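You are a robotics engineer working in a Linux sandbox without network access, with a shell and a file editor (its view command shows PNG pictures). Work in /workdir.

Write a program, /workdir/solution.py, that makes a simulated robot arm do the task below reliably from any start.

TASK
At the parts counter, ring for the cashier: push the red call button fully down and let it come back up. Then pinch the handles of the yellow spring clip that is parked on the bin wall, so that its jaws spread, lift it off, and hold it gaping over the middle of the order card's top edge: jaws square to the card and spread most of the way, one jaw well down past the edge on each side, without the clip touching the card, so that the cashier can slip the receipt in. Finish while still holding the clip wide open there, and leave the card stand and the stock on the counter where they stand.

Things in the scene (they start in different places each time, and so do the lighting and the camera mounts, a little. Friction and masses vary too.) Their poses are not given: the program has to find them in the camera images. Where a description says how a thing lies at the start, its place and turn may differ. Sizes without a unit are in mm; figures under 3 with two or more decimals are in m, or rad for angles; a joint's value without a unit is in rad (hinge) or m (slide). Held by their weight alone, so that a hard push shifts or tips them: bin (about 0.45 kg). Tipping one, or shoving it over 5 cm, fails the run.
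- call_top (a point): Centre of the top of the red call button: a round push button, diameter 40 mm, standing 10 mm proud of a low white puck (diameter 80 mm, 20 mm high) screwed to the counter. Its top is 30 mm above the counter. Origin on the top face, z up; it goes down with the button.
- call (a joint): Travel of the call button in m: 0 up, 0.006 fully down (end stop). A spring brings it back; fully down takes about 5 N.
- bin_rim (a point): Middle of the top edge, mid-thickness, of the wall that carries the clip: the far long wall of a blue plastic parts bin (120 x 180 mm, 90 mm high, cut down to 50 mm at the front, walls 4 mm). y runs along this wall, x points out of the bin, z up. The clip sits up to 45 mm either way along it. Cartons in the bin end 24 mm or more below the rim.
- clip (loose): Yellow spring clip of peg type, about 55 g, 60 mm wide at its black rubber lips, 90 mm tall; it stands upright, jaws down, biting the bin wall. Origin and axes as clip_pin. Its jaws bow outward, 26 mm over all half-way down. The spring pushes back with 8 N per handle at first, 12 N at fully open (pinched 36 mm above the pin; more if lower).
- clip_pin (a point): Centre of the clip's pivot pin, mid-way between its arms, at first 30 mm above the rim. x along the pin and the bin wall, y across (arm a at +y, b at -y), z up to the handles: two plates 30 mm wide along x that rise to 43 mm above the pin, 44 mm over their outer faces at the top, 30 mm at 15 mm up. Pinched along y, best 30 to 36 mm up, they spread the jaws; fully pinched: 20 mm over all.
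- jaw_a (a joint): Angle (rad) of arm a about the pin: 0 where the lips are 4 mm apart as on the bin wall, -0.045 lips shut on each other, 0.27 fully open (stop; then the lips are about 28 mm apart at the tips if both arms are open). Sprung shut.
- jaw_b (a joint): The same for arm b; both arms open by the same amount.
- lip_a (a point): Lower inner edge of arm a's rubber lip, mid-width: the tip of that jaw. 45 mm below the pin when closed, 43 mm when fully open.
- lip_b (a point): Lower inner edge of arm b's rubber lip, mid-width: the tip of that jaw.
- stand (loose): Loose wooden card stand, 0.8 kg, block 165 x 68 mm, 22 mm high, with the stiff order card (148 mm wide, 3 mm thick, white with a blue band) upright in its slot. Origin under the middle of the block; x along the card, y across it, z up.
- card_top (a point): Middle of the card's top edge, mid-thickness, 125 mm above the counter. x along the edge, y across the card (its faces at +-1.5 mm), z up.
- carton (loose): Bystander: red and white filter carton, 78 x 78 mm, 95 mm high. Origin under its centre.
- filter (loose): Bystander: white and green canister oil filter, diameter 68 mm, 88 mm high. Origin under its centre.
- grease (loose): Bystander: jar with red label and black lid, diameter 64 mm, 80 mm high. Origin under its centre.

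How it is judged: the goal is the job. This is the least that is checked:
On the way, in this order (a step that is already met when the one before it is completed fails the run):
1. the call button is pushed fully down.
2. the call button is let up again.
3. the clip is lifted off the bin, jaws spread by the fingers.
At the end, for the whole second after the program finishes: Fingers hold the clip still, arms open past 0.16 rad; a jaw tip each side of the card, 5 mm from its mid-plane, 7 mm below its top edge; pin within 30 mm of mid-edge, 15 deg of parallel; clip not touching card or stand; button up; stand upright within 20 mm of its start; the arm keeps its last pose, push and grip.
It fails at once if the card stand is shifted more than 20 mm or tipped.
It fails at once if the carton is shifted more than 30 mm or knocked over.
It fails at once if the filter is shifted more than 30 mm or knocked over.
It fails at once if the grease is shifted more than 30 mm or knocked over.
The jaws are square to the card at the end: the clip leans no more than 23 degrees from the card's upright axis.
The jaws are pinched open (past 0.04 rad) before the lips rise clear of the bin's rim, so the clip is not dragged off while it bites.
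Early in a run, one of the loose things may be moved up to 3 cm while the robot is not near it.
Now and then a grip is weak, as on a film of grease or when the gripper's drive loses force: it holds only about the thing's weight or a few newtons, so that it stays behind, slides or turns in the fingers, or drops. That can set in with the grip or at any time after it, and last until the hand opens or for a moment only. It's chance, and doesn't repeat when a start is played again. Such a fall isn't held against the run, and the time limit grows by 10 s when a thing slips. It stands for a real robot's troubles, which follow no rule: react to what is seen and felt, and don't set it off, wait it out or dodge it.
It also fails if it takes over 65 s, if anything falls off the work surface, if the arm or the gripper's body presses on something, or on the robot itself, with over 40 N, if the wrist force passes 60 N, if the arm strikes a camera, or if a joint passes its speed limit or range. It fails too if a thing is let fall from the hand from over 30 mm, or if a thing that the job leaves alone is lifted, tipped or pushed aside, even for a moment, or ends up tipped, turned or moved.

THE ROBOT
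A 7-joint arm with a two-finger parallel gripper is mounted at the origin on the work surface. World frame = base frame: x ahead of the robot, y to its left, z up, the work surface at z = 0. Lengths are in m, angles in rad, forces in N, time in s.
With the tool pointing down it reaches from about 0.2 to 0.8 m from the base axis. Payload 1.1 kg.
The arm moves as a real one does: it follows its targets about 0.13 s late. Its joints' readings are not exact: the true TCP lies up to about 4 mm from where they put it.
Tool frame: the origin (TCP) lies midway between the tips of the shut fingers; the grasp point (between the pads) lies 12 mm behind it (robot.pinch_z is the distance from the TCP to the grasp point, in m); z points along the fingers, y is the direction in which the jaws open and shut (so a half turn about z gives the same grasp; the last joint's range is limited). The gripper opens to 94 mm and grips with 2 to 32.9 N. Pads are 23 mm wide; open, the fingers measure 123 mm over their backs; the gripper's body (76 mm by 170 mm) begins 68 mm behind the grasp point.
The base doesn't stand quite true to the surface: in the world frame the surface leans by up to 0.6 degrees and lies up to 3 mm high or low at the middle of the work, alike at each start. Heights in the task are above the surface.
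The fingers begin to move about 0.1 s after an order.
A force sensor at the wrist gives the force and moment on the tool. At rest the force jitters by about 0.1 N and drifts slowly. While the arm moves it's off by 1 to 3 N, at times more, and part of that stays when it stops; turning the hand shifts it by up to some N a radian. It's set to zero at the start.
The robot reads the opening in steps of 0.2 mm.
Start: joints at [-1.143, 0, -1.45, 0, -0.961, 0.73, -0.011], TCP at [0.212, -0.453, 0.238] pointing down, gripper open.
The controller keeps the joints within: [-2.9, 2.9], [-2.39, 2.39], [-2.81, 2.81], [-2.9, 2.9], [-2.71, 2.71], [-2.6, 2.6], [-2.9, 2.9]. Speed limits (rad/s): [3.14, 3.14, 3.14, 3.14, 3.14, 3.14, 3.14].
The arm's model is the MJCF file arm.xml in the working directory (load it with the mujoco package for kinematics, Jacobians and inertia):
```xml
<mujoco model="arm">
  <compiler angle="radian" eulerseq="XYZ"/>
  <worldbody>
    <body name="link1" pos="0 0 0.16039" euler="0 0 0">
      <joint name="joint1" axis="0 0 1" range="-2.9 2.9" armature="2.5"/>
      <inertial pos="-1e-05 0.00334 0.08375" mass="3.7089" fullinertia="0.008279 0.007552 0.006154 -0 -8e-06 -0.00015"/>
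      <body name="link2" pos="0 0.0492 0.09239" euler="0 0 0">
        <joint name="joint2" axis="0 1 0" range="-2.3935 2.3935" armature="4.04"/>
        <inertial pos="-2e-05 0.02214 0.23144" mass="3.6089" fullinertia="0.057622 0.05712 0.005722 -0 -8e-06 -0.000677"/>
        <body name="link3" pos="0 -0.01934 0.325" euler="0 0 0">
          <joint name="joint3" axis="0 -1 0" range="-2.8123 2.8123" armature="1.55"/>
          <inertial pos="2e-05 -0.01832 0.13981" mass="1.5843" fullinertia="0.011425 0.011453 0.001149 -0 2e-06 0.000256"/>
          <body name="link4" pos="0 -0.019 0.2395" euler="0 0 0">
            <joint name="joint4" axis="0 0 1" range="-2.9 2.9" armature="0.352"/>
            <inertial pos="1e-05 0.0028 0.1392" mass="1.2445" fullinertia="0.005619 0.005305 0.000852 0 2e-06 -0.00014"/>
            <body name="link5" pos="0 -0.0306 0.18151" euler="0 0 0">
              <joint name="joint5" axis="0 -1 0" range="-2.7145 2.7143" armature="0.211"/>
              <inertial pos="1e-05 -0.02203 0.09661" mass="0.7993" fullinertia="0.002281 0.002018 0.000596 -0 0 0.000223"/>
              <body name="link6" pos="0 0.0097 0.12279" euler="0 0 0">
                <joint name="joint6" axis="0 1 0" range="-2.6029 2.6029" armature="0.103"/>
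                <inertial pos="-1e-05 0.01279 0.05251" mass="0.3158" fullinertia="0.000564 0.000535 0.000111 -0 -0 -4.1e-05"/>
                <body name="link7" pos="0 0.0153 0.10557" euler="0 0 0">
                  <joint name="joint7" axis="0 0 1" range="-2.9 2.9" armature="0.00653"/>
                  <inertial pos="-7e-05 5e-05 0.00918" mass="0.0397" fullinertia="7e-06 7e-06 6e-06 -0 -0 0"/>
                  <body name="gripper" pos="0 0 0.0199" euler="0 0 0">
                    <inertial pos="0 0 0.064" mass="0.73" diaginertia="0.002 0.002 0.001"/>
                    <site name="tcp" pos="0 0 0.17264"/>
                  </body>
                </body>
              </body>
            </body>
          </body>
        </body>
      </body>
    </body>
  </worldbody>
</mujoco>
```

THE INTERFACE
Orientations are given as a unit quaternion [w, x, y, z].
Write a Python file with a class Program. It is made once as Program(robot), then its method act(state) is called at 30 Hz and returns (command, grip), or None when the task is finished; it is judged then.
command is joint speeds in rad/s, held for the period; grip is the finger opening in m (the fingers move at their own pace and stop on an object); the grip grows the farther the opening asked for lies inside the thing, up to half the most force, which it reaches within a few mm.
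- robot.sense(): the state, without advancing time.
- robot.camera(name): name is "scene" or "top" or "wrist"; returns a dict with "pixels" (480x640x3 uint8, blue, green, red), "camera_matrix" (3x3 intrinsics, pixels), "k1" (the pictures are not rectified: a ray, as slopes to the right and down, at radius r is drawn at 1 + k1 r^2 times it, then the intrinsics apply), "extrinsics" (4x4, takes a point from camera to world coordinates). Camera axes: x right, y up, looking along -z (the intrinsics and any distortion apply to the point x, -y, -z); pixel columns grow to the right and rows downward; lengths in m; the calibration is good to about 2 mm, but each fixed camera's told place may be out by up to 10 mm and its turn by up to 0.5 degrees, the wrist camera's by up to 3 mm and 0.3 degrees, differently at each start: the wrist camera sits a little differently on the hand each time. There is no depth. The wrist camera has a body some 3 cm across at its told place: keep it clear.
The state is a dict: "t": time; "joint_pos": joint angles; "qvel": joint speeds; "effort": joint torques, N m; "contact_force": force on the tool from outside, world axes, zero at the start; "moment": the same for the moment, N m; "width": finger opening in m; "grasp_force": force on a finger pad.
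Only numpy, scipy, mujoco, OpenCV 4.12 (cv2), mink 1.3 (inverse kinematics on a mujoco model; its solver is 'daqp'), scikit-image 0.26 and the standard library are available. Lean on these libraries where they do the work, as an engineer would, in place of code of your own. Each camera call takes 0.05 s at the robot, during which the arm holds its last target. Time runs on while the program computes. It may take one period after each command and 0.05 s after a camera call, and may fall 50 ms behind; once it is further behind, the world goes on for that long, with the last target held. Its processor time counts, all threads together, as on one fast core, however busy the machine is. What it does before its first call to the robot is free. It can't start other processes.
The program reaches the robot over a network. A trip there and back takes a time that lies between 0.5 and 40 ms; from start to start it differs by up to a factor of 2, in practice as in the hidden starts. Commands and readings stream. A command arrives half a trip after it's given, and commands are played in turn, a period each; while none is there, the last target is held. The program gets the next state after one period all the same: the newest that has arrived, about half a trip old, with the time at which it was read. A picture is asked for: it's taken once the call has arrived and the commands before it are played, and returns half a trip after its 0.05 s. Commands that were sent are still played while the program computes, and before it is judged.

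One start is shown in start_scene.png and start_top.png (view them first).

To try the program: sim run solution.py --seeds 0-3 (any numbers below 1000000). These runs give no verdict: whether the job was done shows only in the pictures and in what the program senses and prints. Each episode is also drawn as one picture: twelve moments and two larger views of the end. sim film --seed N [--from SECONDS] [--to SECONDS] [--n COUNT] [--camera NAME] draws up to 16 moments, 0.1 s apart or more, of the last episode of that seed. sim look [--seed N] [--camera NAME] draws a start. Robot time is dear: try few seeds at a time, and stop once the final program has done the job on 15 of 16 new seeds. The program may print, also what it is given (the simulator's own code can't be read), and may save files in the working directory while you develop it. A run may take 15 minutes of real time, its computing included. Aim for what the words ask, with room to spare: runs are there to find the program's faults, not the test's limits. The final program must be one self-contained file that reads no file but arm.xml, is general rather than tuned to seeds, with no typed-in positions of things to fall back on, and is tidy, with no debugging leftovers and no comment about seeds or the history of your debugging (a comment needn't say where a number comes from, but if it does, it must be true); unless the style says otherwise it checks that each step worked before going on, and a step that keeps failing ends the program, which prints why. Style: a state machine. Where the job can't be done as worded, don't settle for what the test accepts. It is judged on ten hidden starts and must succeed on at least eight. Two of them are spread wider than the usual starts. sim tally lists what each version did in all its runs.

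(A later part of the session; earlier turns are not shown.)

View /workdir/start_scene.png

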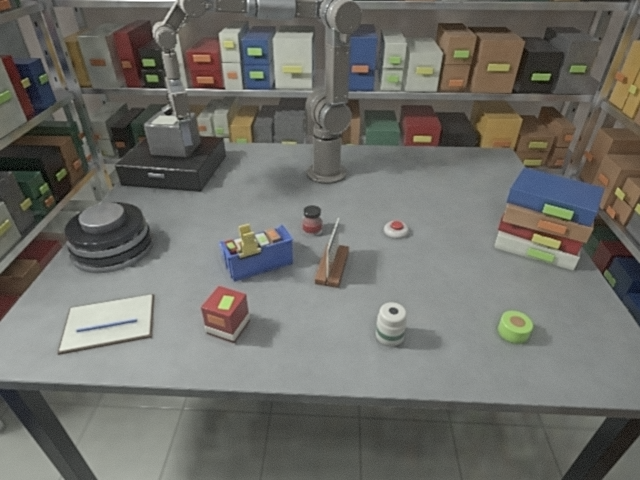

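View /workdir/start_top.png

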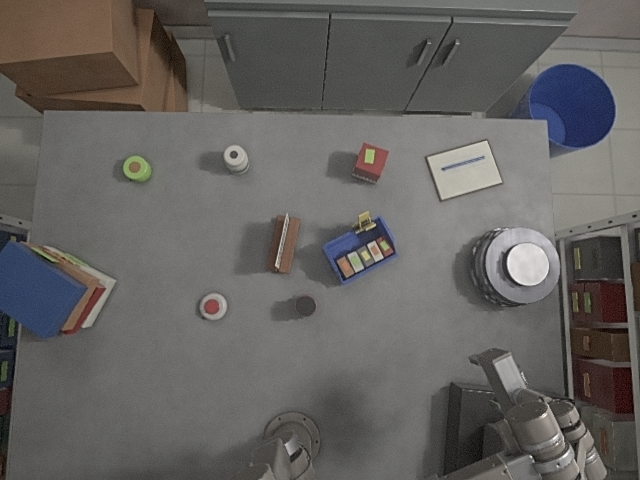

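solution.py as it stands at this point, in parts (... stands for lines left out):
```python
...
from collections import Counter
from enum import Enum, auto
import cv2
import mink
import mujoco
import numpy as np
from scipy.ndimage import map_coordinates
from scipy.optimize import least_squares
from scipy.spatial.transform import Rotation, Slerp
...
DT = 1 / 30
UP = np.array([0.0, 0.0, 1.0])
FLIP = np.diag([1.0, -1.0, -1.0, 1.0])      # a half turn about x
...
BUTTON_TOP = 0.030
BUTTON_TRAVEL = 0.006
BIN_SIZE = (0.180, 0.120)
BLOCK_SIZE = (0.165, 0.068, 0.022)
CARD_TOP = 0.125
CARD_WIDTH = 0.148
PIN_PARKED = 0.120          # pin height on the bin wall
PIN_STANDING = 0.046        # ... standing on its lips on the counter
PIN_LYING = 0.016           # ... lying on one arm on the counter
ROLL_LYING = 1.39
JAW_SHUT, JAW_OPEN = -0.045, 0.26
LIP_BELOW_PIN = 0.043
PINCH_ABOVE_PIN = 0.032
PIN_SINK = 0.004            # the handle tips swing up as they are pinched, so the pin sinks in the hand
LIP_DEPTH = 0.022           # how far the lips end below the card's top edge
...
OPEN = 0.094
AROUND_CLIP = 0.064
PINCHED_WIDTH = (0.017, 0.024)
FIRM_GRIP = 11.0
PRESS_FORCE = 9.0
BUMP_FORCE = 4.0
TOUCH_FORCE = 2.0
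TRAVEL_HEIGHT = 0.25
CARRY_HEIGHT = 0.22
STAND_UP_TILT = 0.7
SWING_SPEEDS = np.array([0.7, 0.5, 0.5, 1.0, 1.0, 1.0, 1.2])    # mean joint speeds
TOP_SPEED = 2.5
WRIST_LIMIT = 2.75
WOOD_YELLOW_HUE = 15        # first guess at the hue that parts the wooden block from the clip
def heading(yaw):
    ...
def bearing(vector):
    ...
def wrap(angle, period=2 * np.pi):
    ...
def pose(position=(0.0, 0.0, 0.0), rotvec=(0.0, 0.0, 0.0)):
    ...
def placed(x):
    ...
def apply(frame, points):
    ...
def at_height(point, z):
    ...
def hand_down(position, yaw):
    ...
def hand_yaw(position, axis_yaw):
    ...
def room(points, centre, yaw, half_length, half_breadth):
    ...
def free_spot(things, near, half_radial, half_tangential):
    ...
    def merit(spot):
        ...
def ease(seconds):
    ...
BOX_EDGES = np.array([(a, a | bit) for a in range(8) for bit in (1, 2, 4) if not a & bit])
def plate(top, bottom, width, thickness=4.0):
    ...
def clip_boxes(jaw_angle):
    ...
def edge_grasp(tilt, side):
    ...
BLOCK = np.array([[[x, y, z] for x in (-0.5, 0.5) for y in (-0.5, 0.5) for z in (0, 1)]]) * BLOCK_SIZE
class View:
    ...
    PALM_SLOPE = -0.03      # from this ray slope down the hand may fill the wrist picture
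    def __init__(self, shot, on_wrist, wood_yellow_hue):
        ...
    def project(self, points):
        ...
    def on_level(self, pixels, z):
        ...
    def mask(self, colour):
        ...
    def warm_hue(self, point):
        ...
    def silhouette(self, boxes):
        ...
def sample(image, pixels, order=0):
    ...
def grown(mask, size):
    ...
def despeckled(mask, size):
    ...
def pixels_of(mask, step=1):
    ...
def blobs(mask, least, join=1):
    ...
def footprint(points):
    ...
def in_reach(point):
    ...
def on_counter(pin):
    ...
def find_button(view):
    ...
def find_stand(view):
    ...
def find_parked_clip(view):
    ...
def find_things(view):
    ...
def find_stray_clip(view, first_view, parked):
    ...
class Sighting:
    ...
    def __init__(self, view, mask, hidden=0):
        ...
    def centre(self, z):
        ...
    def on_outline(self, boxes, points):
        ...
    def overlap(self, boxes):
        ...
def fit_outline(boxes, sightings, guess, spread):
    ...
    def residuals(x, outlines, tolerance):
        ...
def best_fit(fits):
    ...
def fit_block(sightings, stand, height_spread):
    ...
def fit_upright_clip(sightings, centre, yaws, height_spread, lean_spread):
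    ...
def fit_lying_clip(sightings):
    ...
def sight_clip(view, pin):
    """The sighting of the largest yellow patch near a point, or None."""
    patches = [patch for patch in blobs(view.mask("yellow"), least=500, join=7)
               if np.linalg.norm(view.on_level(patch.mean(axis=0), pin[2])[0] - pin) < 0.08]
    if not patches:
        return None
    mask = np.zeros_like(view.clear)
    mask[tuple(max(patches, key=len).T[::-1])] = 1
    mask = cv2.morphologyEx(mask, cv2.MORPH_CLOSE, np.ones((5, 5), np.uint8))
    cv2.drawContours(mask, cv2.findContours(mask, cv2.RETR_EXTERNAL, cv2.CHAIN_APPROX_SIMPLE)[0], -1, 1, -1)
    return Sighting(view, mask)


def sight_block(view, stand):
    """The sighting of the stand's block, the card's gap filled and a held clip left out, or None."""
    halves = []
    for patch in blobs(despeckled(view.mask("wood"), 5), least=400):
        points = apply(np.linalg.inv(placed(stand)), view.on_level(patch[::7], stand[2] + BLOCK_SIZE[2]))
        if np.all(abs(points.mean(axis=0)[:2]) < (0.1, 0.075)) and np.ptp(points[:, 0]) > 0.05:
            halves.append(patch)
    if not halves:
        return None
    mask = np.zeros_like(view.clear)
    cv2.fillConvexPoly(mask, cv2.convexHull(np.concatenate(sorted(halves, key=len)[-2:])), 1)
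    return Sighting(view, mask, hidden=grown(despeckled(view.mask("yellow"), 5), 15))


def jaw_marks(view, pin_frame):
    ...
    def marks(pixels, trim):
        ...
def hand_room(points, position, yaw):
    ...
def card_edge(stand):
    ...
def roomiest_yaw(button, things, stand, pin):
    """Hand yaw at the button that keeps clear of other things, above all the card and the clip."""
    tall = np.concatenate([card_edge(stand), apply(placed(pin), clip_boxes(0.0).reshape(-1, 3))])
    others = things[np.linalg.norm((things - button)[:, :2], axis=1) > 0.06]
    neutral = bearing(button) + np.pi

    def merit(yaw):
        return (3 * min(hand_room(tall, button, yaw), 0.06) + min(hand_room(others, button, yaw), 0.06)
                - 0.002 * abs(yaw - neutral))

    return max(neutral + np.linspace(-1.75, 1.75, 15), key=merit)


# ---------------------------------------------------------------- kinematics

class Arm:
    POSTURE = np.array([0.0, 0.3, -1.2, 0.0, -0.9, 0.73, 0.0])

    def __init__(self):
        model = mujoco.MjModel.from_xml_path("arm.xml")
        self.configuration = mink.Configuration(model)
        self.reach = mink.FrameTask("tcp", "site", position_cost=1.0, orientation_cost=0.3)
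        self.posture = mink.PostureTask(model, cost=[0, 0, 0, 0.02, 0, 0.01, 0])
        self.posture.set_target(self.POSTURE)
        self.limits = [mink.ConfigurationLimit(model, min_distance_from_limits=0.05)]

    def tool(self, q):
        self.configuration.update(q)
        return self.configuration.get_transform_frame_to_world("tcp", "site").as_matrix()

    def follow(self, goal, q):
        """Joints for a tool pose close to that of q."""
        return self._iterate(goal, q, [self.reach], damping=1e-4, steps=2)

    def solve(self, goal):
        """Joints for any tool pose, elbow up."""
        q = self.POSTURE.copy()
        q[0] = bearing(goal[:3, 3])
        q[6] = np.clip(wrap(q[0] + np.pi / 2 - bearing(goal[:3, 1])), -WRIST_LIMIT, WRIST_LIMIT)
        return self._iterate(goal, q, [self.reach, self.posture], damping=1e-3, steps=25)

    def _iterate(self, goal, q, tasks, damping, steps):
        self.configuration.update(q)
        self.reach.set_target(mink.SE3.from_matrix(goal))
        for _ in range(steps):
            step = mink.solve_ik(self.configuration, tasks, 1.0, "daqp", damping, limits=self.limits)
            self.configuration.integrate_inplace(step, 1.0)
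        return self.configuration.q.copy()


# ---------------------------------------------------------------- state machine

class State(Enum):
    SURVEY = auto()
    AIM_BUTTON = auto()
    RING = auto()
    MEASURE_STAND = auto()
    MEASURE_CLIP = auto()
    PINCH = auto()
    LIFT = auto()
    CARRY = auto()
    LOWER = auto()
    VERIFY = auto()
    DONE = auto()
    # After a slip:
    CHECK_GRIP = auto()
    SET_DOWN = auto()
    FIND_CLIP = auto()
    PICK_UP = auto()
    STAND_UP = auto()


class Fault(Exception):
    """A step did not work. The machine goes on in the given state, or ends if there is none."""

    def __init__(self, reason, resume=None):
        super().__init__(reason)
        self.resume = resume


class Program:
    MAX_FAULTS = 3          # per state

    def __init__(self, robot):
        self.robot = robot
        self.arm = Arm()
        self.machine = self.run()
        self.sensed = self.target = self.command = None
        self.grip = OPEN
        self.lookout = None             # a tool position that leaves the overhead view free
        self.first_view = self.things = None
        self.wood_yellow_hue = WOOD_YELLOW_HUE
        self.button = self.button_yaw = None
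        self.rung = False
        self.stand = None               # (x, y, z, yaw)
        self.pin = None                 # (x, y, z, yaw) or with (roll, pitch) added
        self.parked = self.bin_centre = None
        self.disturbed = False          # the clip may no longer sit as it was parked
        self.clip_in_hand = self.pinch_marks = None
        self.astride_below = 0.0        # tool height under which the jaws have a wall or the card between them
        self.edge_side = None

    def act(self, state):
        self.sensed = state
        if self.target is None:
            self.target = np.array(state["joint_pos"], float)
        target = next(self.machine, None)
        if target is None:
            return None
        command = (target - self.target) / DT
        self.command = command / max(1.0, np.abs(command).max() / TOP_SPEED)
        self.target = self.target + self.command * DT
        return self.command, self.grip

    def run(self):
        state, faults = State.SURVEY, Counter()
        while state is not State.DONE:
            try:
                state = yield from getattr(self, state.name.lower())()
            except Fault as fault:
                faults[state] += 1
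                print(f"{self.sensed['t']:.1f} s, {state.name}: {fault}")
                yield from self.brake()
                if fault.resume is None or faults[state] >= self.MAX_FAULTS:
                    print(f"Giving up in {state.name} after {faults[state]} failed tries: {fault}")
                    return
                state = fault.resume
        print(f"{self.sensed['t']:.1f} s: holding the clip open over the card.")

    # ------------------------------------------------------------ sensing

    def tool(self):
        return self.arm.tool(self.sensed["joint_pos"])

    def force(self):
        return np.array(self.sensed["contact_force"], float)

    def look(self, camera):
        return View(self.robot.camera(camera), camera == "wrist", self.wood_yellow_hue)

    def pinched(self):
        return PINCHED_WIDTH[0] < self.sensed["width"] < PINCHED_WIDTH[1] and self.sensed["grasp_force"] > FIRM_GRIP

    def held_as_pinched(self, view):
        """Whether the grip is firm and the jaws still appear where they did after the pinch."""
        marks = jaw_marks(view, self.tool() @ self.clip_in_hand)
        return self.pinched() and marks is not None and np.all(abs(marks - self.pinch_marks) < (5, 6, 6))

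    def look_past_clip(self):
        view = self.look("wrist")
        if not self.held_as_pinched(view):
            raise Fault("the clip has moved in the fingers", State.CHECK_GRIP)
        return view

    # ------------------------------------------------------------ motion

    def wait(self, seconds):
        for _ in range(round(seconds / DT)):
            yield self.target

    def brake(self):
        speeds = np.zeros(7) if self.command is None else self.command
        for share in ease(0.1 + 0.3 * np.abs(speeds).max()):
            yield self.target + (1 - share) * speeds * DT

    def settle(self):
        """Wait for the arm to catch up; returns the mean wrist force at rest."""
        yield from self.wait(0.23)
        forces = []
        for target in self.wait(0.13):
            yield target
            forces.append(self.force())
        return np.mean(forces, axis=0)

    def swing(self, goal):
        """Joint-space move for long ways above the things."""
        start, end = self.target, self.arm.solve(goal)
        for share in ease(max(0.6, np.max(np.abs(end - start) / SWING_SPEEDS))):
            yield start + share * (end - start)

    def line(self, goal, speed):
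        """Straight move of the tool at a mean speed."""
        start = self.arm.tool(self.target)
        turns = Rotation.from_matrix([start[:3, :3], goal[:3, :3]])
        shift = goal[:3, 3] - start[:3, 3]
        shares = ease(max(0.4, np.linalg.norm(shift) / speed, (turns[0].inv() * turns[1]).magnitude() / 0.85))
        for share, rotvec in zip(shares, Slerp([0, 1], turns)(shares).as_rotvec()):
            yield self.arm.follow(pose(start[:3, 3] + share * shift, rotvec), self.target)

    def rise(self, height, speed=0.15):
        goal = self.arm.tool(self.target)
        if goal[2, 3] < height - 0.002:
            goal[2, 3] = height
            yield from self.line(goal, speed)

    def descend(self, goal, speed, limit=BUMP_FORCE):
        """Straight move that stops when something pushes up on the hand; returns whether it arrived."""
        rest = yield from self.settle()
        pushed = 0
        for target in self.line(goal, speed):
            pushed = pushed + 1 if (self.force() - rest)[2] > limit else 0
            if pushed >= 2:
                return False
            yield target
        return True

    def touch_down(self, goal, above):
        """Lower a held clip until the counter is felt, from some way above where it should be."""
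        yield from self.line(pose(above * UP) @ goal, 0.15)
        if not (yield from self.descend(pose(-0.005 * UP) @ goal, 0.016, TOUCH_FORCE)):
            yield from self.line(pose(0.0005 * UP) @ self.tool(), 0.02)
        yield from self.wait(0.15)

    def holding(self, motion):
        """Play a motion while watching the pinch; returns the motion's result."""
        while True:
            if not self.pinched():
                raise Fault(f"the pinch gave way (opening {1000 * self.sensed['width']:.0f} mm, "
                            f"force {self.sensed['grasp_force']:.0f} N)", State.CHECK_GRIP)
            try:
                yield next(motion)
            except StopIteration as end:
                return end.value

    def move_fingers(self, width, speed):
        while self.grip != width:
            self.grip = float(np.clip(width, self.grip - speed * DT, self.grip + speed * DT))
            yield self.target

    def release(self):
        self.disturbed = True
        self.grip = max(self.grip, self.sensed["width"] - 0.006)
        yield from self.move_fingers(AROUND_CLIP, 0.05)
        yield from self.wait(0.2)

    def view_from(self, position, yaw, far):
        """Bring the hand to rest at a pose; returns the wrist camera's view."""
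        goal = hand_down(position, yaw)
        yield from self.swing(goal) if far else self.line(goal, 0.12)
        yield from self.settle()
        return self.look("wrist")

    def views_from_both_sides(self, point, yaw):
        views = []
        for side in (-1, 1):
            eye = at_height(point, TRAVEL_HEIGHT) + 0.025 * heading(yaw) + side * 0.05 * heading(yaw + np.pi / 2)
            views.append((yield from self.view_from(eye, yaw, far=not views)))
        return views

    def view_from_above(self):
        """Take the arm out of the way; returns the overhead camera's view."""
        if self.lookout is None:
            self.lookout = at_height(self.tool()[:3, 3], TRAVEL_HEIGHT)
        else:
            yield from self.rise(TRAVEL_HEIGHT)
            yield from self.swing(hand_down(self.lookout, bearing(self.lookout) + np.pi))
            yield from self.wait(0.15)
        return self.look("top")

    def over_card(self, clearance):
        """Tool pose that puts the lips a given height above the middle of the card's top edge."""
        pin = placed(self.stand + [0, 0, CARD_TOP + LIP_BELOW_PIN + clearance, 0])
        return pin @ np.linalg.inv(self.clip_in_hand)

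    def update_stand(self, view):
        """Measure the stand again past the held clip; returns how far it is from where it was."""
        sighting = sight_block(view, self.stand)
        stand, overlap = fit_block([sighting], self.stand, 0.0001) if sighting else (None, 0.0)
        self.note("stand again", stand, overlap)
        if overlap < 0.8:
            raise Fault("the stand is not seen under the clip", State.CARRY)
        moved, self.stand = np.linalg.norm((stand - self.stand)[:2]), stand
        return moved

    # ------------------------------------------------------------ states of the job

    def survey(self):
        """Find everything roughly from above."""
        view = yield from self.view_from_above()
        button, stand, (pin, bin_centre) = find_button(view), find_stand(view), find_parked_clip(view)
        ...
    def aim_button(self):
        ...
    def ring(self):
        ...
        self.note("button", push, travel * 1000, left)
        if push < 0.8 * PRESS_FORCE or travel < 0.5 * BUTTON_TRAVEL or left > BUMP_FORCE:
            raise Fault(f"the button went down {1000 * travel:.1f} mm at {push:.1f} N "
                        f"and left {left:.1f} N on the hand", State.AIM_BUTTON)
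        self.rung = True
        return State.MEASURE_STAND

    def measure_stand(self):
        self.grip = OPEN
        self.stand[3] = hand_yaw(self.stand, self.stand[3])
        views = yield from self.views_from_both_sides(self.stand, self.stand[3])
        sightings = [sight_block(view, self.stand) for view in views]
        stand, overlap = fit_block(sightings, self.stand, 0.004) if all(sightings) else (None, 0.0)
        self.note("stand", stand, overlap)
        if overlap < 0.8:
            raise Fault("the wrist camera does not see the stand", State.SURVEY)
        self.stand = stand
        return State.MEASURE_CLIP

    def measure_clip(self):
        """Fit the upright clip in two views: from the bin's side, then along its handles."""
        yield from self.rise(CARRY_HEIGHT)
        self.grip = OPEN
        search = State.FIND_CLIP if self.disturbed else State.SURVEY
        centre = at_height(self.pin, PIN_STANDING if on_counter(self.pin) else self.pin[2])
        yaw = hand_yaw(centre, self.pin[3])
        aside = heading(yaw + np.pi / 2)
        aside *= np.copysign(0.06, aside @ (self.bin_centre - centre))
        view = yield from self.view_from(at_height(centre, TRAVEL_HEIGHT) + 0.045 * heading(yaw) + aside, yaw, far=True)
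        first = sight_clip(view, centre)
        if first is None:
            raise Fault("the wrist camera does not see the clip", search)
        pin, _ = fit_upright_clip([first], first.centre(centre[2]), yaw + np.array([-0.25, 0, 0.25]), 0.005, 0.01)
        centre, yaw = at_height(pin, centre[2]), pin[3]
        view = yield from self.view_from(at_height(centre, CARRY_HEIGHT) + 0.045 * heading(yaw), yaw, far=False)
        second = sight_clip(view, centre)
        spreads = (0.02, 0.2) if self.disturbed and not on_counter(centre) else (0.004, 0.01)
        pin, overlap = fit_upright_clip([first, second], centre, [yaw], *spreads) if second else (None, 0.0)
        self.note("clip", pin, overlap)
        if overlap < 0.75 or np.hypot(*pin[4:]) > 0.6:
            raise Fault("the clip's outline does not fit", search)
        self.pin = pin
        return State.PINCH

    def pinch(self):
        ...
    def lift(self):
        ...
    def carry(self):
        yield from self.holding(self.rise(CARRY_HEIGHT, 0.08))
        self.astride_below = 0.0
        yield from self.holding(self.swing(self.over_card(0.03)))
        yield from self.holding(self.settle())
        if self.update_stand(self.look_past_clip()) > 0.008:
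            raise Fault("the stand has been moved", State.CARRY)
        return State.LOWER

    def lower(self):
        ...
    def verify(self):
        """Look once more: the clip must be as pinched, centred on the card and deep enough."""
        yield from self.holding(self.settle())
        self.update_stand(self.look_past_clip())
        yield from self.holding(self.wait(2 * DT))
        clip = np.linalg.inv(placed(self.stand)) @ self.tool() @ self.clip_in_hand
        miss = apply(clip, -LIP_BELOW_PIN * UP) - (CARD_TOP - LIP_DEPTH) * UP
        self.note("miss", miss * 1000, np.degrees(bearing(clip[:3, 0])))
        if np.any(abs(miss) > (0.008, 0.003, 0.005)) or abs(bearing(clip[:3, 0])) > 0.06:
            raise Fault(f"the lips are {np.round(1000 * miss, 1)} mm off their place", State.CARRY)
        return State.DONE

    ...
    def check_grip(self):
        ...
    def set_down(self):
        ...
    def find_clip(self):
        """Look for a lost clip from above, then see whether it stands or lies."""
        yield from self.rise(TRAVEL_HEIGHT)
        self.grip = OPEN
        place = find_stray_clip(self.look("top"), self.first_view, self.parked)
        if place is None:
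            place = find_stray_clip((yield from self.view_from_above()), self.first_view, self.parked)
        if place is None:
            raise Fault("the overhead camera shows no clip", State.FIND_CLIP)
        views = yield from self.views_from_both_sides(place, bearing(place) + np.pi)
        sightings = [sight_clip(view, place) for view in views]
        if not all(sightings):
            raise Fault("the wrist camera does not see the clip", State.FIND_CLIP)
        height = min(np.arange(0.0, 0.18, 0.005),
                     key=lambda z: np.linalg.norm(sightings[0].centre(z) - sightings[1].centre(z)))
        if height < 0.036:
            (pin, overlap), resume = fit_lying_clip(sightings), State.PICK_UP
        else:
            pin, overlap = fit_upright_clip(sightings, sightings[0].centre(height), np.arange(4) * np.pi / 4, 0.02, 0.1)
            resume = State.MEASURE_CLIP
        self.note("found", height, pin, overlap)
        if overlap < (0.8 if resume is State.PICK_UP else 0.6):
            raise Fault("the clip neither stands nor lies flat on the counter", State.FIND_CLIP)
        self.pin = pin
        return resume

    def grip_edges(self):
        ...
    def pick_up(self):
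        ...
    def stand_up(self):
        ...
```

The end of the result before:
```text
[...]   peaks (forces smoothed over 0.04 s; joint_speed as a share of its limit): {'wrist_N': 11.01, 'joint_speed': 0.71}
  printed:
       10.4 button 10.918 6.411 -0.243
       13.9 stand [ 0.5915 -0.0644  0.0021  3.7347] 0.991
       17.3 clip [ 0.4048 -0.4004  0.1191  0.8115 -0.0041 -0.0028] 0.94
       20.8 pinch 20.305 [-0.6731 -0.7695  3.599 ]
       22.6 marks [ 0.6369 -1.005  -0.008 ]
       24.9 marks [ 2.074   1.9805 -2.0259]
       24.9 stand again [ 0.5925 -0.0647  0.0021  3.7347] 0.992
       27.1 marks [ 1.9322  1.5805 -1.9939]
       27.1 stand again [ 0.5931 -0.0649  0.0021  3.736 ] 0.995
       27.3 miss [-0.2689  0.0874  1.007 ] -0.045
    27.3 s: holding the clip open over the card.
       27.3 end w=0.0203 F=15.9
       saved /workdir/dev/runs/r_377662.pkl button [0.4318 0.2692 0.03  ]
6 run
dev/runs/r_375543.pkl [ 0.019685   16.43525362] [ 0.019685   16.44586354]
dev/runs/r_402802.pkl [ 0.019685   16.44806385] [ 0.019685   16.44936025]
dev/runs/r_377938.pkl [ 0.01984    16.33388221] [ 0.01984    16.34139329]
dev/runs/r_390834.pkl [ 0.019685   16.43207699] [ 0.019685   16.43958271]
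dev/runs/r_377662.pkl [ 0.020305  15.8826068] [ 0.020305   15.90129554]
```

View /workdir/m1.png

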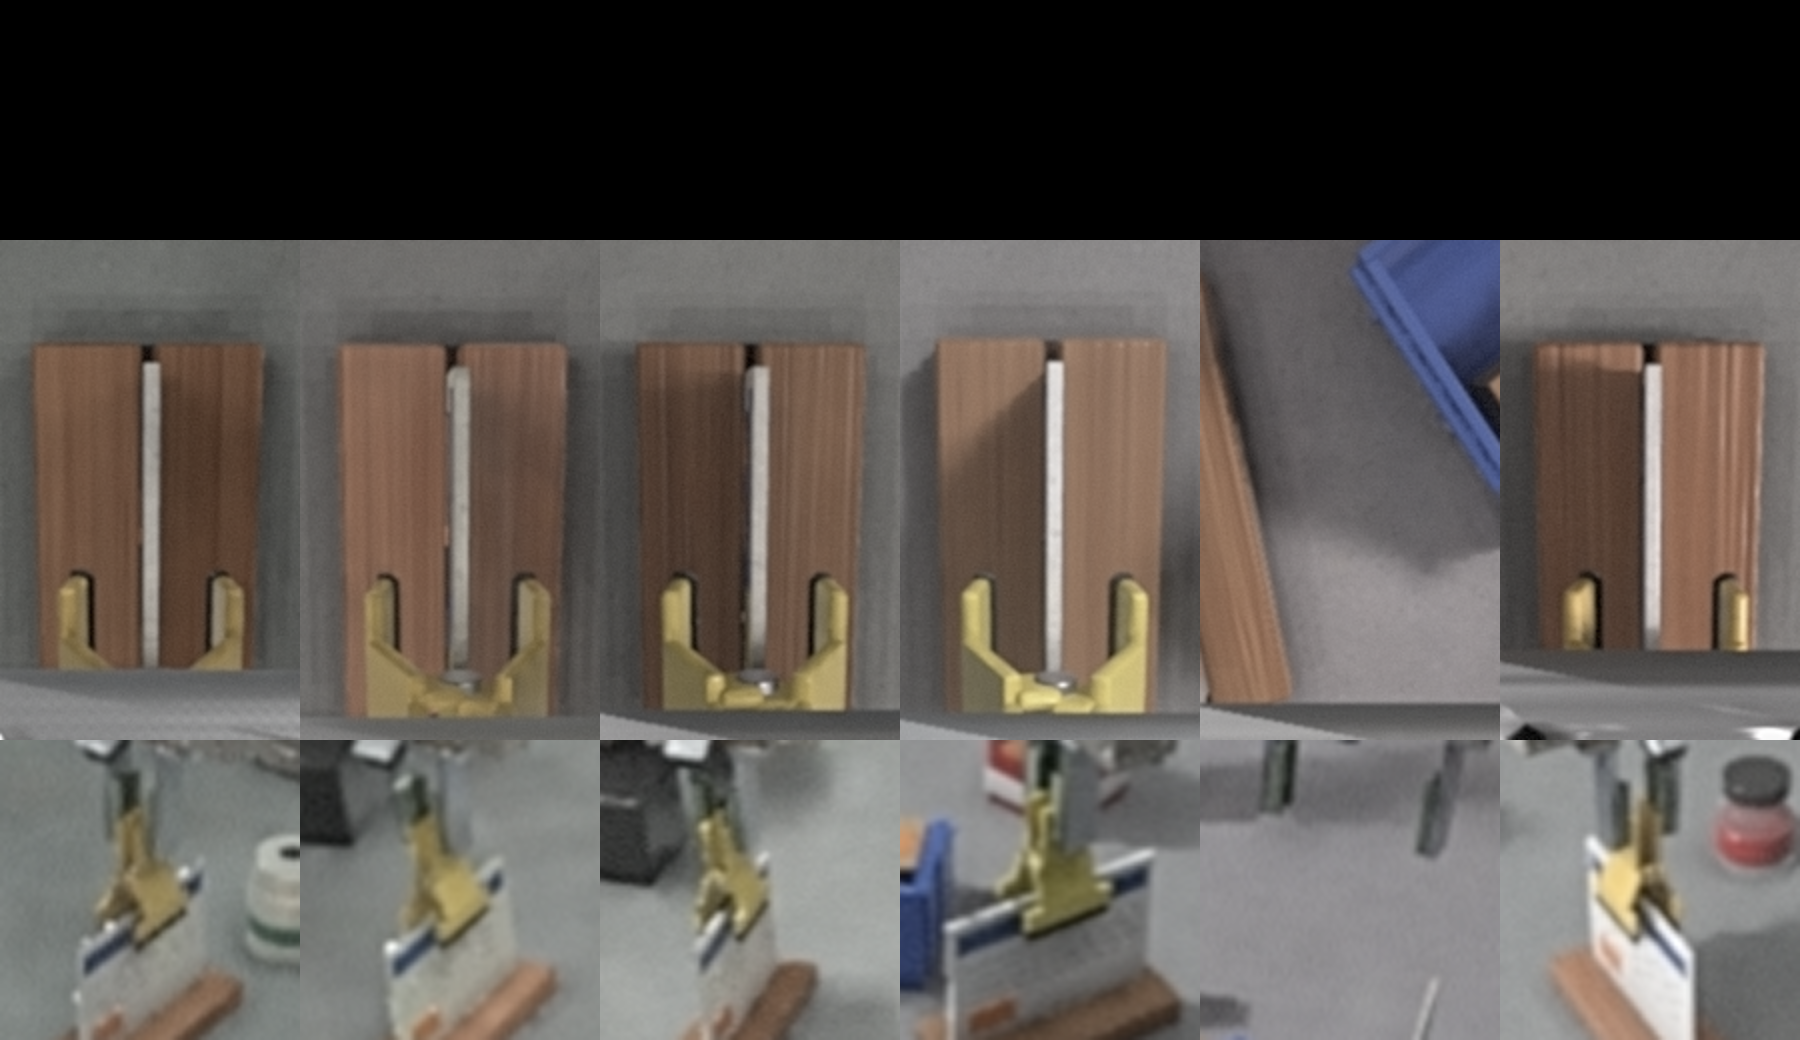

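```bash
cd /workdir; cat > dev/t13.py <<'E'
import sys,pickle,glob;sys.path.insert(0,'.')
from solution import *
sh,log=pickle.load(open('dev/runs/r_366023.pkl','rb'))
top=View(sh[0][2],False,15);st=find_stand(top);print(st)
T=[]
for t,n,c,s in [x for x in sh if x[0]=='MEASURE_STAND'][:2]:
    v=View(c,True,17);g=sight_block(v,st);im=c['pixels'].copy()
    cv2.drawContours(im,cv2.findContours(v.mask('wood'),0,1)[0],-1,(0,255,0),1);cv2.drawContours(im,cv2.findContours(g.mask,0,1)[0],-1,(0,0,255),1);T.append(im[:300])
cv2.imwrite('m1.png',cv2.resize(np.hstack(T),None,fx=1.5,fy=1.5))
E
python dev/t13.py
```

View /workdir/m1.png

```text
[0.53657788 0.21729935 0.         2.68485806]
```

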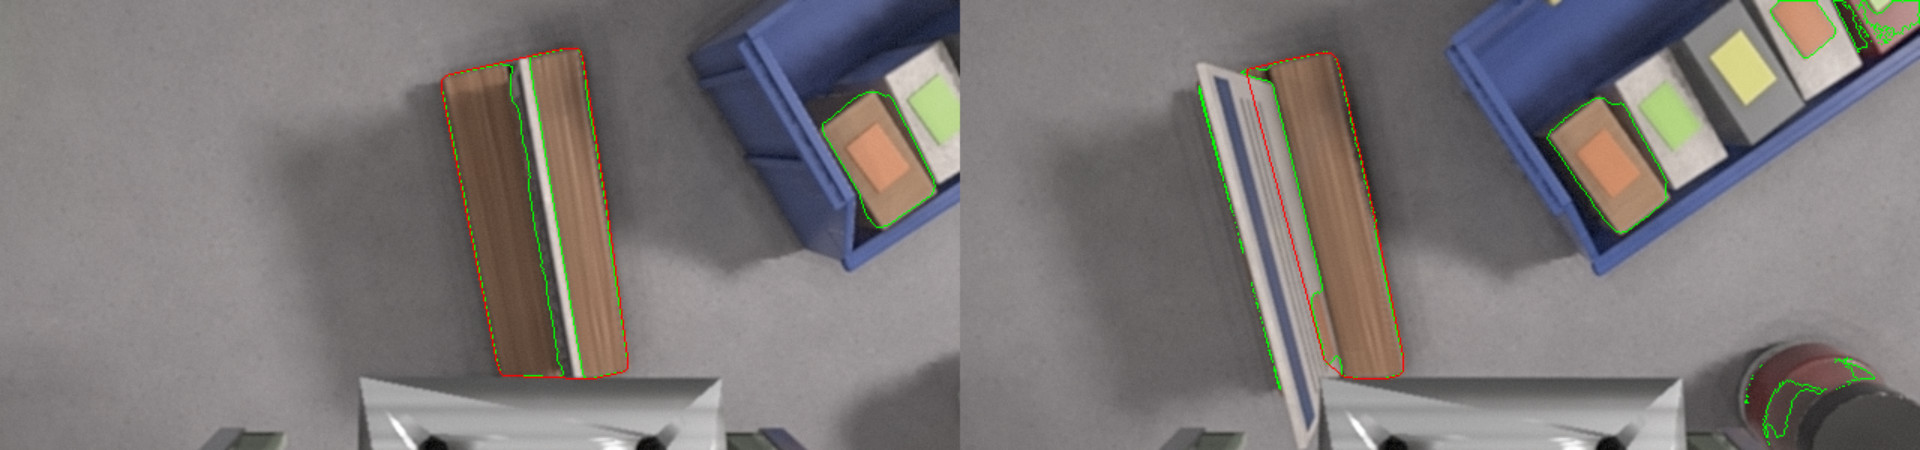

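```bash
cd /workdir; python - <<'E'
exec(open('dev/ed.py').read())
span('''    mask = np.zeros_like(view.clear)
    cv2.fillConvexPoly(mask, cv2.convexHull(np.concatenate(sorted''','''    return Sighting(view, mask, hidden''','''    halves.sort(key=len, reverse=True)
    hull = cv2.convexHull(halves[0])
    for half in halves[1:]:
        joined = cv2.convexHull(np.concatenate([hull[:, 0], half]))
        if footprint(view.on_level(joined, stand[2] + BLOCK_SIZE[2]))[2] < BLOCK_SIZE[1] + 0.015:
            hull = joined
    mask = cv2.fillConvexPoly(np.zeros_like(view.clear), hull, 1)
''')
span('''    def views_from_both_sides''','''    def view_from_above''','''    def views_from_both_sides(self, point, yaw, far):
        views = []
        for side in (-1, 1):
            eye = at_height(point, TRAVEL_HEIGHT) + 0.025 * heading(yaw) + side * 0.05 * heading(yaw + np.pi / 2)
            views.append((yield from self.view_from(eye, yaw, far and not views)))
        return views

''')
sub('views_from_both_sides(place, bearing(place) + np.pi)','views_from_both_sides(place, bearing(place) + np.pi, far=True)')
span('''    def measure_stand''','''    def measure_clip''','''    def measure_stand(self):
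        """Centre on the stand from above, then fit its block in a view from each side of the card."""
        self.grip = OPEN
        yaw = self.stand[3] = hand_yaw(self.stand, self.stand[3])
        view = yield from self.view_from(at_height(self.stand, TRAVEL_HEIGHT) + 0.02 * heading(yaw), yaw, far=True)
        self.refine_stand([view], 0.0001, 0.5, State.SURVEY)
        views = yield from self.views_from_both_sides(self.stand, self.stand[3], far=False)
        self.refine_stand(views, 0.004, 0.8, State.MEASURE_STAND)
        return State.MEASURE_CLIP

''')
span('''    def update_stand''','''    # ------------------------------------------------------------ states of the job''','''    def refine_stand(self, views, height_spread, least_overlap, resume):
        """Fit the stand in wrist views; returns how far it is from where it was thought to be."""
        sightings = [sight_block(view, self.stand) for view in views]
        stand, overlap = fit_block(sightings, self.stand, height_spread) if all(sightings) else (None, 0.0)
        self.note("stand", stand, overlap)
        if overlap < least_overlap:
            raise Fault("the wrist camera does not see the stand", resume)
        moved, self.stand = np.linalg.norm((stand - self.stand)[:2]), stand
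        return moved

''')
sub('if self.update_stand(self.look_past_clip()) > 0.008:','if self.refine_stand([self.look_past_clip()], 0.0001, 0.8, State.CARRY) > 0.008:')
sub('        self.update_stand(self.look_past_clip())','        self.refine_stand([self.look_past_clip()], 0.0001, 0.8, State.CARRY)')
save()
E
sed -n '/^class State/,$p' solution.py
```

```text
class State(Enum):
    SURVEY = auto()
    AIM_BUTTON = auto()
    RING = auto()
    MEASURE_STAND = auto()
    MEASURE_CLIP = auto()
    PINCH = auto()
    LIFT = auto()
    CARRY = auto()
    LOWER = auto()
    VERIFY = auto()
    DONE = auto()
    # After a slip:
    CHECK_GRIP = auto()
    SET_DOWN = auto()
    FIND_CLIP = auto()
    PICK_UP = auto()
    STAND_UP = auto()


class Fault(Exception):
    """A step did not work. The machine goes on in the given state, or ends if there is none."""

    def __init__(self, reason, resume=None):
        super().__init__(reason)
        self.resume = resume


class Program:
    MAX_FAULTS = 3          # per state

    def __init__(self, robot):
        self.robot = robot
        self.arm = Arm()
        self.machine = self.run()
        self.sensed = self.target = self.command = None
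        self.grip = OPEN
        self.lookout = None             # a tool position that leaves the overhead view free
        self.first_view = self.things = None
        self.wood_yellow_hue = WOOD_YELLOW_HUE
        self.button = self.button_yaw = None
        self.rung = False
        self.stand = None               # (x, y, z, yaw)
        self.pin = None                 # (x, y, z, yaw) or with (roll, pitch) added
        self.parked = self.bin_centre = None
        self.disturbed = False          # the clip may no longer sit as it was parked
        self.clip_in_hand = self.pinch_marks = None
        self.astride_below = 0.0        # tool height under which the jaws have a wall or the card between them
        self.edge_side = None

    def act(self, state):
        self.sensed = state
        if self.target is None:
            self.target = np.array(state["joint_pos"], float)
        target = next(self.machine, None)
        if target is None:
            return None
        command = (target - self.target) / DT
        self.command = command / max(1.0, np.abs(command).max() / TOP_SPEED)
        self.target = self.target + self.command * DT
        return self.command, self.grip

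    def run(self):
        state, faults = State.SURVEY, Counter()
        while state is not State.DONE:
            try:
                state = yield from getattr(self, state.name.lower())()
            except Fault as fault:
                faults[state] += 1
                print(f"{self.sensed['t']:.1f} s, {state.name}: {fault}")
                yield from self.brake()
                if fault.resume is None or faults[state] >= self.MAX_FAULTS:
                    print(f"Giving up in {state.name} after {faults[state]} failed tries: {fault}")
                    return
                state = fault.resume
        print(f"{self.sensed['t']:.1f} s: holding the clip open over the card.")

    # ------------------------------------------------------------ sensing

    def tool(self):
        return self.arm.tool(self.sensed["joint_pos"])

    def force(self):
        return np.array(self.sensed["contact_force"], float)

    def look(self, camera):
        return View(self.robot.camera(camera), camera == "wrist", self.wood_yellow_hue)

    def pinched(self):
        return PINCHED_WIDTH[0] < self.sensed["width"] < PINCHED_WIDTH[1] and self.sensed["grasp_force"] > FIRM_GRIP

    def held_as_pinched(self, view):
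        """Whether the grip is firm and the jaws still appear where they did after the pinch."""
        marks = jaw_marks(view, self.tool() @ self.clip_in_hand)
        return self.pinched() and marks is not None and np.all(abs(marks - self.pinch_marks) < (5, 6, 6))

    def look_past_clip(self):
        view = self.look("wrist")
        if not self.held_as_pinched(view):
            raise Fault("the clip has moved in the fingers", State.CHECK_GRIP)
        return view

    # ------------------------------------------------------------ motion

    def wait(self, seconds):
        for _ in range(round(seconds / DT)):
            yield self.target

    def brake(self):
        speeds = np.zeros(7) if self.command is None else self.command
        for share in ease(0.1 + 0.3 * np.abs(speeds).max()):
            yield self.target + (1 - share) * speeds * DT

    def settle(self):
        """Wait for the arm to catch up; returns the mean wrist force at rest."""
        yield from self.wait(0.23)
        forces = []
        for target in self.wait(0.13):
            yield target
            forces.append(self.force())
        return np.mean(forces, axis=0)

    def swing(self, goal):
        """Joint-space move for long ways above the things."""
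        start, end = self.target, self.arm.solve(goal)
        for share in ease(max(0.6, np.max(np.abs(end - start) / SWING_SPEEDS))):
            yield start + share * (end - start)

    def line(self, goal, speed):
        """Straight move of the tool at a mean speed."""
        start = self.arm.tool(self.target)
        turns = Rotation.from_matrix([start[:3, :3], goal[:3, :3]])
        shift = goal[:3, 3] - start[:3, 3]
        shares = ease(max(0.4, np.linalg.norm(shift) / speed, (turns[0].inv() * turns[1]).magnitude() / 0.85))
        for share, rotvec in zip(shares, Slerp([0, 1], turns)(shares).as_rotvec()):
            yield self.arm.follow(pose(start[:3, 3] + share * shift, rotvec), self.target)

    def rise(self, height, speed=0.15):
        goal = self.arm.tool(self.target)
        if goal[2, 3] < height - 0.002:
            goal[2, 3] = height
            yield from self.line(goal, speed)

    def descend(self, goal, speed, limit=BUMP_FORCE):
        """Straight move that stops when something pushes up on the hand; returns whether it arrived."""
        rest = yield from self.settle()
        pushed = 0
        for target in self.line(goal, speed):
            pushed = pushed + 1 if (self.force() - rest)[2] > limit else 0
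            if pushed >= 2:
                return False
            yield target
        return True

    def touch_down(self, goal, above):
        """Lower a held clip until the counter is felt, from some way above where it should be."""
        yield from self.line(pose(above * UP) @ goal, 0.15)
        if not (yield from self.descend(pose(-0.005 * UP) @ goal, 0.016, TOUCH_FORCE)):
            yield from self.line(pose(0.0005 * UP) @ self.tool(), 0.02)
        yield from self.wait(0.15)

    def holding(self, motion):
        """Play a motion while watching the pinch; returns the motion's result."""
        while True:
            if not self.pinched():
                raise Fault(f"the pinch gave way (opening {1000 * self.sensed['width']:.0f} mm, "
                            f"force {self.sensed['grasp_force']:.0f} N)", State.CHECK_GRIP)
            try:
                yield next(motion)
            except StopIteration as end:
                return end.value

    def move_fingers(self, width, speed):
        while self.grip != width:
            self.grip = float(np.clip(width, self.grip - speed * DT, self.grip + speed * DT))
            yield self.target

    def release(self):
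        self.disturbed = True
        self.grip = max(self.grip, self.sensed["width"] - 0.006)
        yield from self.move_fingers(AROUND_CLIP, 0.05)
        yield from self.wait(0.2)

    def view_from(self, position, yaw, far):
        """Bring the hand to rest at a pose; returns the wrist camera's view."""
        goal = hand_down(position, yaw)
        yield from self.swing(goal) if far else self.line(goal, 0.12)
        yield from self.settle()
        return self.look("wrist")

    def views_from_both_sides(self, point, yaw, far):
        views = []
        for side in (-1, 1):
            eye = at_height(point, TRAVEL_HEIGHT) + 0.025 * heading(yaw) + side * 0.05 * heading(yaw + np.pi / 2)
            views.append((yield from self.view_from(eye, yaw, far and not views)))
        return views

    def view_from_above(self):
        """Take the arm out of the way; returns the overhead camera's view."""
        if self.lookout is None:
            self.lookout = at_height(self.tool()[:3, 3], TRAVEL_HEIGHT)
        else:
            yield from self.rise(TRAVEL_HEIGHT)
            yield from self.swing(hand_down(self.lookout, bearing(self.lookout) + np.pi))
            yield from self.wait(0.15)
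        return self.look("top")

    def over_card(self, clearance):
        """Tool pose that puts the lips a given height above the middle of the card's top edge."""
        pin = placed(self.stand + [0, 0, CARD_TOP + LIP_BELOW_PIN + clearance, 0])
        return pin @ np.linalg.inv(self.clip_in_hand)

    def refine_stand(self, views, height_spread, least_overlap, resume):
        """Fit the stand in wrist views; returns how far it is from where it was thought to be."""
        sightings = [sight_block(view, self.stand) for view in views]
        stand, overlap = fit_block(sightings, self.stand, height_spread) if all(sightings) else (None, 0.0)
        self.note("stand", stand, overlap)
        if overlap < least_overlap:
            raise Fault("the wrist camera does not see the stand", resume)
        moved, self.stand = np.linalg.norm((stand - self.stand)[:2]), stand
        return moved

    # ------------------------------------------------------------ states of the job

    def survey(self):
        """Find everything roughly from above."""
        view = yield from self.view_from_above()
        button, stand, (pin, bin_centre) = find_button(view), find_stand(view), find_parked_clip(view)
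        missing = [name for name, thing in (("button", button), ("stand", stand), ("clip", pin)) if thing is None]
        if missing:
            raise Fault(f"the overhead camera shows no {' or '.join(missing)}", State.SURVEY)
        self.button, self.stand, self.pin, self.bin_centre = button, stand, pin, bin_centre
        self.first_view, self.things, self.parked = view, find_things(view), pin[:3].copy()
        self.wood_yellow_hue = int(np.ceil((view.warm_hue(stand[:3]) + view.warm_hue(pin[:3])) / 2))
        self.button_yaw = roomiest_yaw(button, self.things, stand, pin)
        return State.MEASURE_STAND if self.rung else State.AIM_BUTTON

    def aim_button(self):
        self.grip = 0.0
        yaw = self.button_yaw
        view = yield from self.view_from(at_height(self.button, TRAVEL_HEIGHT) + 0.02 * heading(yaw), yaw, far=True)
        button = find_button(view)
        if button is None or np.linalg.norm(button - self.button) > 0.06:
            raise Fault("the wrist camera does not see the button", State.SURVEY)
        self.button = button
        return State.RING

    def ring(self):
        """Push the button to its end stop with the shut fingers, then let it up."""
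        yaw, height = self.button_yaw, 0.012
        yield from self.line(hand_down(at_height(self.button, 0.2), yaw), 0.12)
        free = yield from self.descend(hand_down(self.button + height * UP, yaw), 0.1, 2 * BUMP_FORCE)
        rest = yield from self.settle()
        push, touched_at = 0.0, self.tool()[2, 3]
        while free and push < PRESS_FORCE and height > -BUTTON_TRAVEL - 0.014:
            height -= (0.012 if push < 1.5 else 0.005) * DT
            yield self.arm.follow(hand_down(self.button + height * UP, yaw), self.target)
            push = (self.force() - rest)[2]
            if push < 1.0:
                touched_at = self.tool()[2, 3]
        push = ((yield from self.settle()) - rest)[2]
        travel = touched_at - self.tool()[2, 3]
        yield from self.rise(BUTTON_TOP + 0.02, 0.05)
        left = ((yield from self.settle()) - rest)[2]
        yield from self.rise(TRAVEL_HEIGHT, 0.2)
        self.note("button", push, travel * 1000, left)
        if push < 0.8 * PRESS_FORCE or travel < 0.5 * BUTTON_TRAVEL or left > BUMP_FORCE:
            raise Fault(f"the button went down {1000 * travel:.1f} mm at {push:.1f} N "
                        f"and left {left:.1f} N on the hand", State.AIM_BUTTON)
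        self.rung = True
        return State.MEASURE_STAND

    def measure_stand(self):
        """Centre on the stand from above, then fit its block in a view from each side of the card."""
        self.grip = OPEN
        yaw = self.stand[3] = hand_yaw(self.stand, self.stand[3])
        view = yield from self.view_from(at_height(self.stand, TRAVEL_HEIGHT) + 0.02 * heading(yaw), yaw, far=True)
        self.refine_stand([view], 0.0001, 0.5, State.SURVEY)
        views = yield from self.views_from_both_sides(self.stand, self.stand[3], far=False)
        self.refine_stand(views, 0.004, 0.8, State.MEASURE_STAND)
        return State.MEASURE_CLIP

    def measure_clip(self):
        """Fit the upright clip in two views: from the bin's side, then along its handles."""
        yield from self.rise(CARRY_HEIGHT)
        self.grip = OPEN
        search = State.FIND_CLIP if self.disturbed else State.SURVEY
        centre = at_height(self.pin, PIN_STANDING if on_counter(self.pin) else self.pin[2])
        yaw = hand_yaw(centre, self.pin[3])
        aside = heading(yaw + np.pi / 2)
        aside *= np.copysign(0.06, aside @ (self.bin_centre - centre))
        view = yield from self.view_from(at_height(centre, TRAVEL_HEIGHT) + 0.045 * heading(yaw) + aside, yaw, far=True)
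        first = sight_clip(view, centre)
        if first is None:
            raise Fault("the wrist camera does not see the clip", search)
        pin, _ = fit_upright_clip([first], first.centre(centre[2]), yaw + np.array([-0.25, 0, 0.25]), 0.005, 0.01)
        centre, yaw = at_height(pin, centre[2]), pin[3]
        view = yield from self.view_from(at_height(centre, CARRY_HEIGHT) + 0.045 * heading(yaw), yaw, far=False)
        second = sight_clip(view, centre)
        spreads = (0.02, 0.2) if self.disturbed and not on_counter(centre) else (0.004, 0.01)
        pin, overlap = fit_upright_clip([first, second], centre, [yaw], *spreads) if second else (None, 0.0)
        self.note("clip", pin, overlap)
        if overlap < 0.75 or np.hypot(*pin[4:]) > 0.6:
            raise Fault("the clip's outline does not fit", search)
        self.pin = pin
        return State.PINCH

    def pinch(self):
        """Lower the open fingers around the handles and squeeze them until the jaws are wide."""
        self.grip = AROUND_CLIP
        grasp = placed(self.pin) @ pose((PINCH_ABOVE_PIN - self.robot.pinch_z) * UP) @ FLIP
        yield from self.line(grasp @ pose(-0.04 * UP), 0.1)
        if not (yield from self.descend(grasp, 0.05)):
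            self.disturbed = True
            raise Fault("the fingers bumped into something", State.MEASURE_CLIP)
        yield from self.move_fingers(0.05, 0.05)
        self.clip_in_hand = pose(PIN_SINK * UP) @ np.linalg.inv(self.tool()) @ placed(self.pin)
        if self.disturbed:
            # It may rest on the counter or on its hub: take it lightly and make room for it to sink.
            light_grip, headroom = (0.046, 0.02) if on_counter(self.pin) else (0.038, 0.009)
            yield from self.move_fingers(light_grip, 0.04)
            yield from self.wait(0.15)
            yield from self.line(pose(headroom * UP) @ grasp, 0.04)
            yield from self.wait(0.2)
        yield from self.move_fingers(0.012, 0.04)
        self.grip = 0.0
        yield from self.settle()
        view = self.look("wrist")
        marks = jaw_marks(view, self.tool() @ self.clip_in_hand)
        self.note("pinch", self.sensed["width"] * 1000, marks)
        if not self.pinched() or marks is None or np.any(abs(marks) > (14, 7, 12)):
            if self.disturbed:
                yield from self.line(pose(PIN_SINK * UP) @ grasp, 0.03)
            yield from self.release()
            raise Fault("the pinch did not hold the jaws spread", State.MEASURE_CLIP)

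        # The fingers have centred the clip: take its sideways place in the hand from the picture.
        lips = apply(self.tool() @ self.clip_in_hand, -LIP_BELOW_PIN * UP)
        seen = view.on_level(view.project(lips) + (marks[0], 0), lips[2])[0]
        self.clip_in_hand[1, 3] += (seen - lips) @ self.tool()[:3, 1]
        self.pinch_marks = marks * (0, 1, 1)
        self.astride_below = grasp[2, 3] + 0.014
        return State.LIFT

    def lift(self):
        """Raise the jaws gently clear of the rim, then to carrying height."""
        yield from self.holding(self.rise(self.tool()[2, 3] + 0.022, 0.03))
        self.astride_below = 0.0
        yield from self.holding(self.rise(CARRY_HEIGHT, 0.1))
        yield from self.holding(self.settle())
        self.look_past_clip()
        return State.CARRY

    def carry(self):
        yield from self.holding(self.rise(CARRY_HEIGHT, 0.08))
        self.astride_below = 0.0
        yield from self.holding(self.swing(self.over_card(0.03)))
        yield from self.holding(self.settle())
        if self.refine_stand([self.look_past_clip()], 0.0001, 0.8, State.CARRY) > 0.008:
            raise Fault("the stand has been moved", State.CARRY)
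        return State.LOWER

    def lower(self):
        yield from self.holding(self.line(self.over_card(0.012), 0.05))
        self.astride_below = self.over_card(-0.006)[2, 3]
        if not (yield from self.holding(self.descend(self.over_card(-LIP_DEPTH), 0.035))):
            raise Fault("the clip bumped into the card", State.CARRY)
        return State.VERIFY

    def verify(self):
        """Look once more: the clip must be as pinched, centred on the card and deep enough."""
        yield from self.holding(self.settle())
        self.refine_stand([self.look_past_clip()], 0.0001, 0.8, State.CARRY)
        yield from self.holding(self.wait(2 * DT))
        clip = np.linalg.inv(placed(self.stand)) @ self.tool() @ self.clip_in_hand
        miss = apply(clip, -LIP_BELOW_PIN * UP) - (CARD_TOP - LIP_DEPTH) * UP
        self.note("miss", miss * 1000, np.degrees(bearing(clip[:3, 0])))
        if np.any(abs(miss) > (0.008, 0.003, 0.005)) or abs(bearing(clip[:3, 0])) > 0.06:
            raise Fault(f"the lips are {np.round(1000 * miss, 1)} mm off their place", State.CARRY)
        return State.DONE

    # ------------------------------------------------------------ states after a slip

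    def check_grip(self):
        """See and feel what has become of the clip."""
        yield from self.settle()
        if self.sensed["width"] < PINCHED_WIDTH[0]:
            self.disturbed = True
            return State.FIND_CLIP
        if self.held_as_pinched(self.look("wrist")):
            return State.CARRY
        if self.tool()[2, 3] > self.astride_below:
            return State.SET_DOWN
        clip = self.tool() @ self.clip_in_hand
        self.pin = np.array([*clip[:3, 3], bearing(clip[:3, 0])])
        yield from self.release()
        return State.MEASURE_CLIP

    def set_down(self):
        """Stand a badly held clip on a free part of the counter, to be pinched afresh."""
        yield from self.rise(CARRY_HEIGHT, 0.06)
        tool = self.tool()
        spot = free_spot(self.things, tool[:3, 3], 0.06, 0.06)
        self.pin = np.array([*at_height(spot, PIN_STANDING), hand_yaw(spot, bearing(tool[:3, 0]))])
        goal = placed(self.pin) @ np.linalg.inv(self.clip_in_hand)
        yield from self.swing(pose((CARRY_HEIGHT - goal[2, 3]) * UP) @ goal)
        if self.sensed["width"] < PINCHED_WIDTH[0]:
            self.disturbed = True
            raise Fault("the clip has dropped", State.FIND_CLIP)
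        yield from self.touch_down(goal, above=0.022)
        yield from self.release()
        return State.MEASURE_CLIP

    def find_clip(self):
        """Look for a lost clip from above, then see whether it stands or lies."""
        yield from self.rise(TRAVEL_HEIGHT)
        self.grip = OPEN
        place = find_stray_clip(self.look("top"), self.first_view, self.parked)
        if place is None:
            place = find_stray_clip((yield from self.view_from_above()), self.first_view, self.parked)
        if place is None:
            raise Fault("the overhead camera shows no clip", State.FIND_CLIP)
        views = yield from self.views_from_both_sides(place, bearing(place) + np.pi, far=True)
        sightings = [sight_clip(view, place) for view in views]
        if not all(sightings):
            raise Fault("the wrist camera does not see the clip", State.FIND_CLIP)
        height = min(np.arange(0.0, 0.18, 0.005),
                     key=lambda z: np.linalg.norm(sightings[0].centre(z) - sightings[1].centre(z)))
        if height < 0.036:
            (pin, overlap), resume = fit_lying_clip(sightings), State.PICK_UP
        else:
            pin, overlap = fit_upright_clip(sightings, sightings[0].centre(height), np.arange(4) * np.pi / 4, 0.02, 0.1)
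            resume = State.MEASURE_CLIP
        self.note("found", height, pin, overlap)
        if overlap < (0.8 if resume is State.PICK_UP else 0.6):
            raise Fault("the clip neither stands nor lies flat on the counter", State.FIND_CLIP)
        self.pin = pin
        return resume

    def grip_edges(self):
        self.grip = 0.046
        yield from self.move_fingers(0.024, 0.05)
        yield from self.wait(0.25)
        self.note("edges", self.sensed["width"] * 1000, self.sensed["grasp_force"])
        if not 0.028 < self.sensed["width"] < 0.046 or self.sensed["grasp_force"] < FIRM_GRIP:
            yield from self.release()
            raise Fault("the fingers did not get the lying clip", State.FIND_CLIP)

    def pick_up(self):
        """Take the lying clip from above and lay it where the hand has room to tilt."""
        yaw = hand_yaw(self.pin, self.pin[3] + np.pi / 2)
        self.edge_side = np.sign(np.sin(yaw - self.pin[3]))
        grasp = edge_grasp(ROLL_LYING, self.edge_side)
        goal = placed(self.pin) @ grasp
        if hand_room(card_edge(self.stand), goal[:3, 3], yaw) < 0.004:
            raise Fault("the clip lies too close to the card to be picked up")
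        self.grip = AROUND_CLIP - 0.008
        yield from self.swing(pose(0.18 * UP) @ goal)
        yield from self.line(pose(0.11 * UP) @ goal, 0.15)
        if not (yield from self.descend(goal, 0.06)):
            raise Fault("the hand bumped into something beside the clip", State.FIND_CLIP)
        yield from self.wait(0.15)
        yield from self.grip_edges()
        yield from self.rise(0.17)
        spot = free_spot(self.things, self.pin[:3], 0.09, 0.18)
        yaw = self.pin[3] - bearing(self.pin) + bearing(spot)
        yaw = yaw + wrap(bearing(spot) - yaw, np.pi)
        self.pin = np.array([*at_height(spot, self.pin[2]), yaw, ROLL_LYING, 0.0])
        goal = placed(self.pin) @ grasp
        yield from self.swing(pose(0.16 * UP) @ goal)
        yield from self.touch_down(goal, above=0.01)
        self.pin[2] = (self.tool() @ np.linalg.inv(grasp))[2, 3]
        yield from self.release()
        return State.STAND_UP

    def stand_up(self):
        """Take the lying clip with the hand tilted one way and set it on its lips tilted the other way."""
        grasp = edge_grasp(STAND_UP_TILT, self.edge_side)
        yield from self.line(placed(self.pin) @ grasp, 0.05)
        yield from self.wait(0.15)
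        yield from self.grip_edges()
        yield from self.rise(self.tool()[2, 3] + 0.03, 0.07)
        self.pin = np.array([*at_height(self.pin, self.pin[2] - PIN_LYING + PIN_STANDING), self.pin[3]])
        yield from self.touch_down(placed(self.pin) @ grasp, above=0.012)
        yield from self.release()
        self.grip = OPEN
        yield from self.line(self.arm.tool(self.target) @ pose(-0.08 * UP), 0.12)
        return State.MEASURE_CLIP
```

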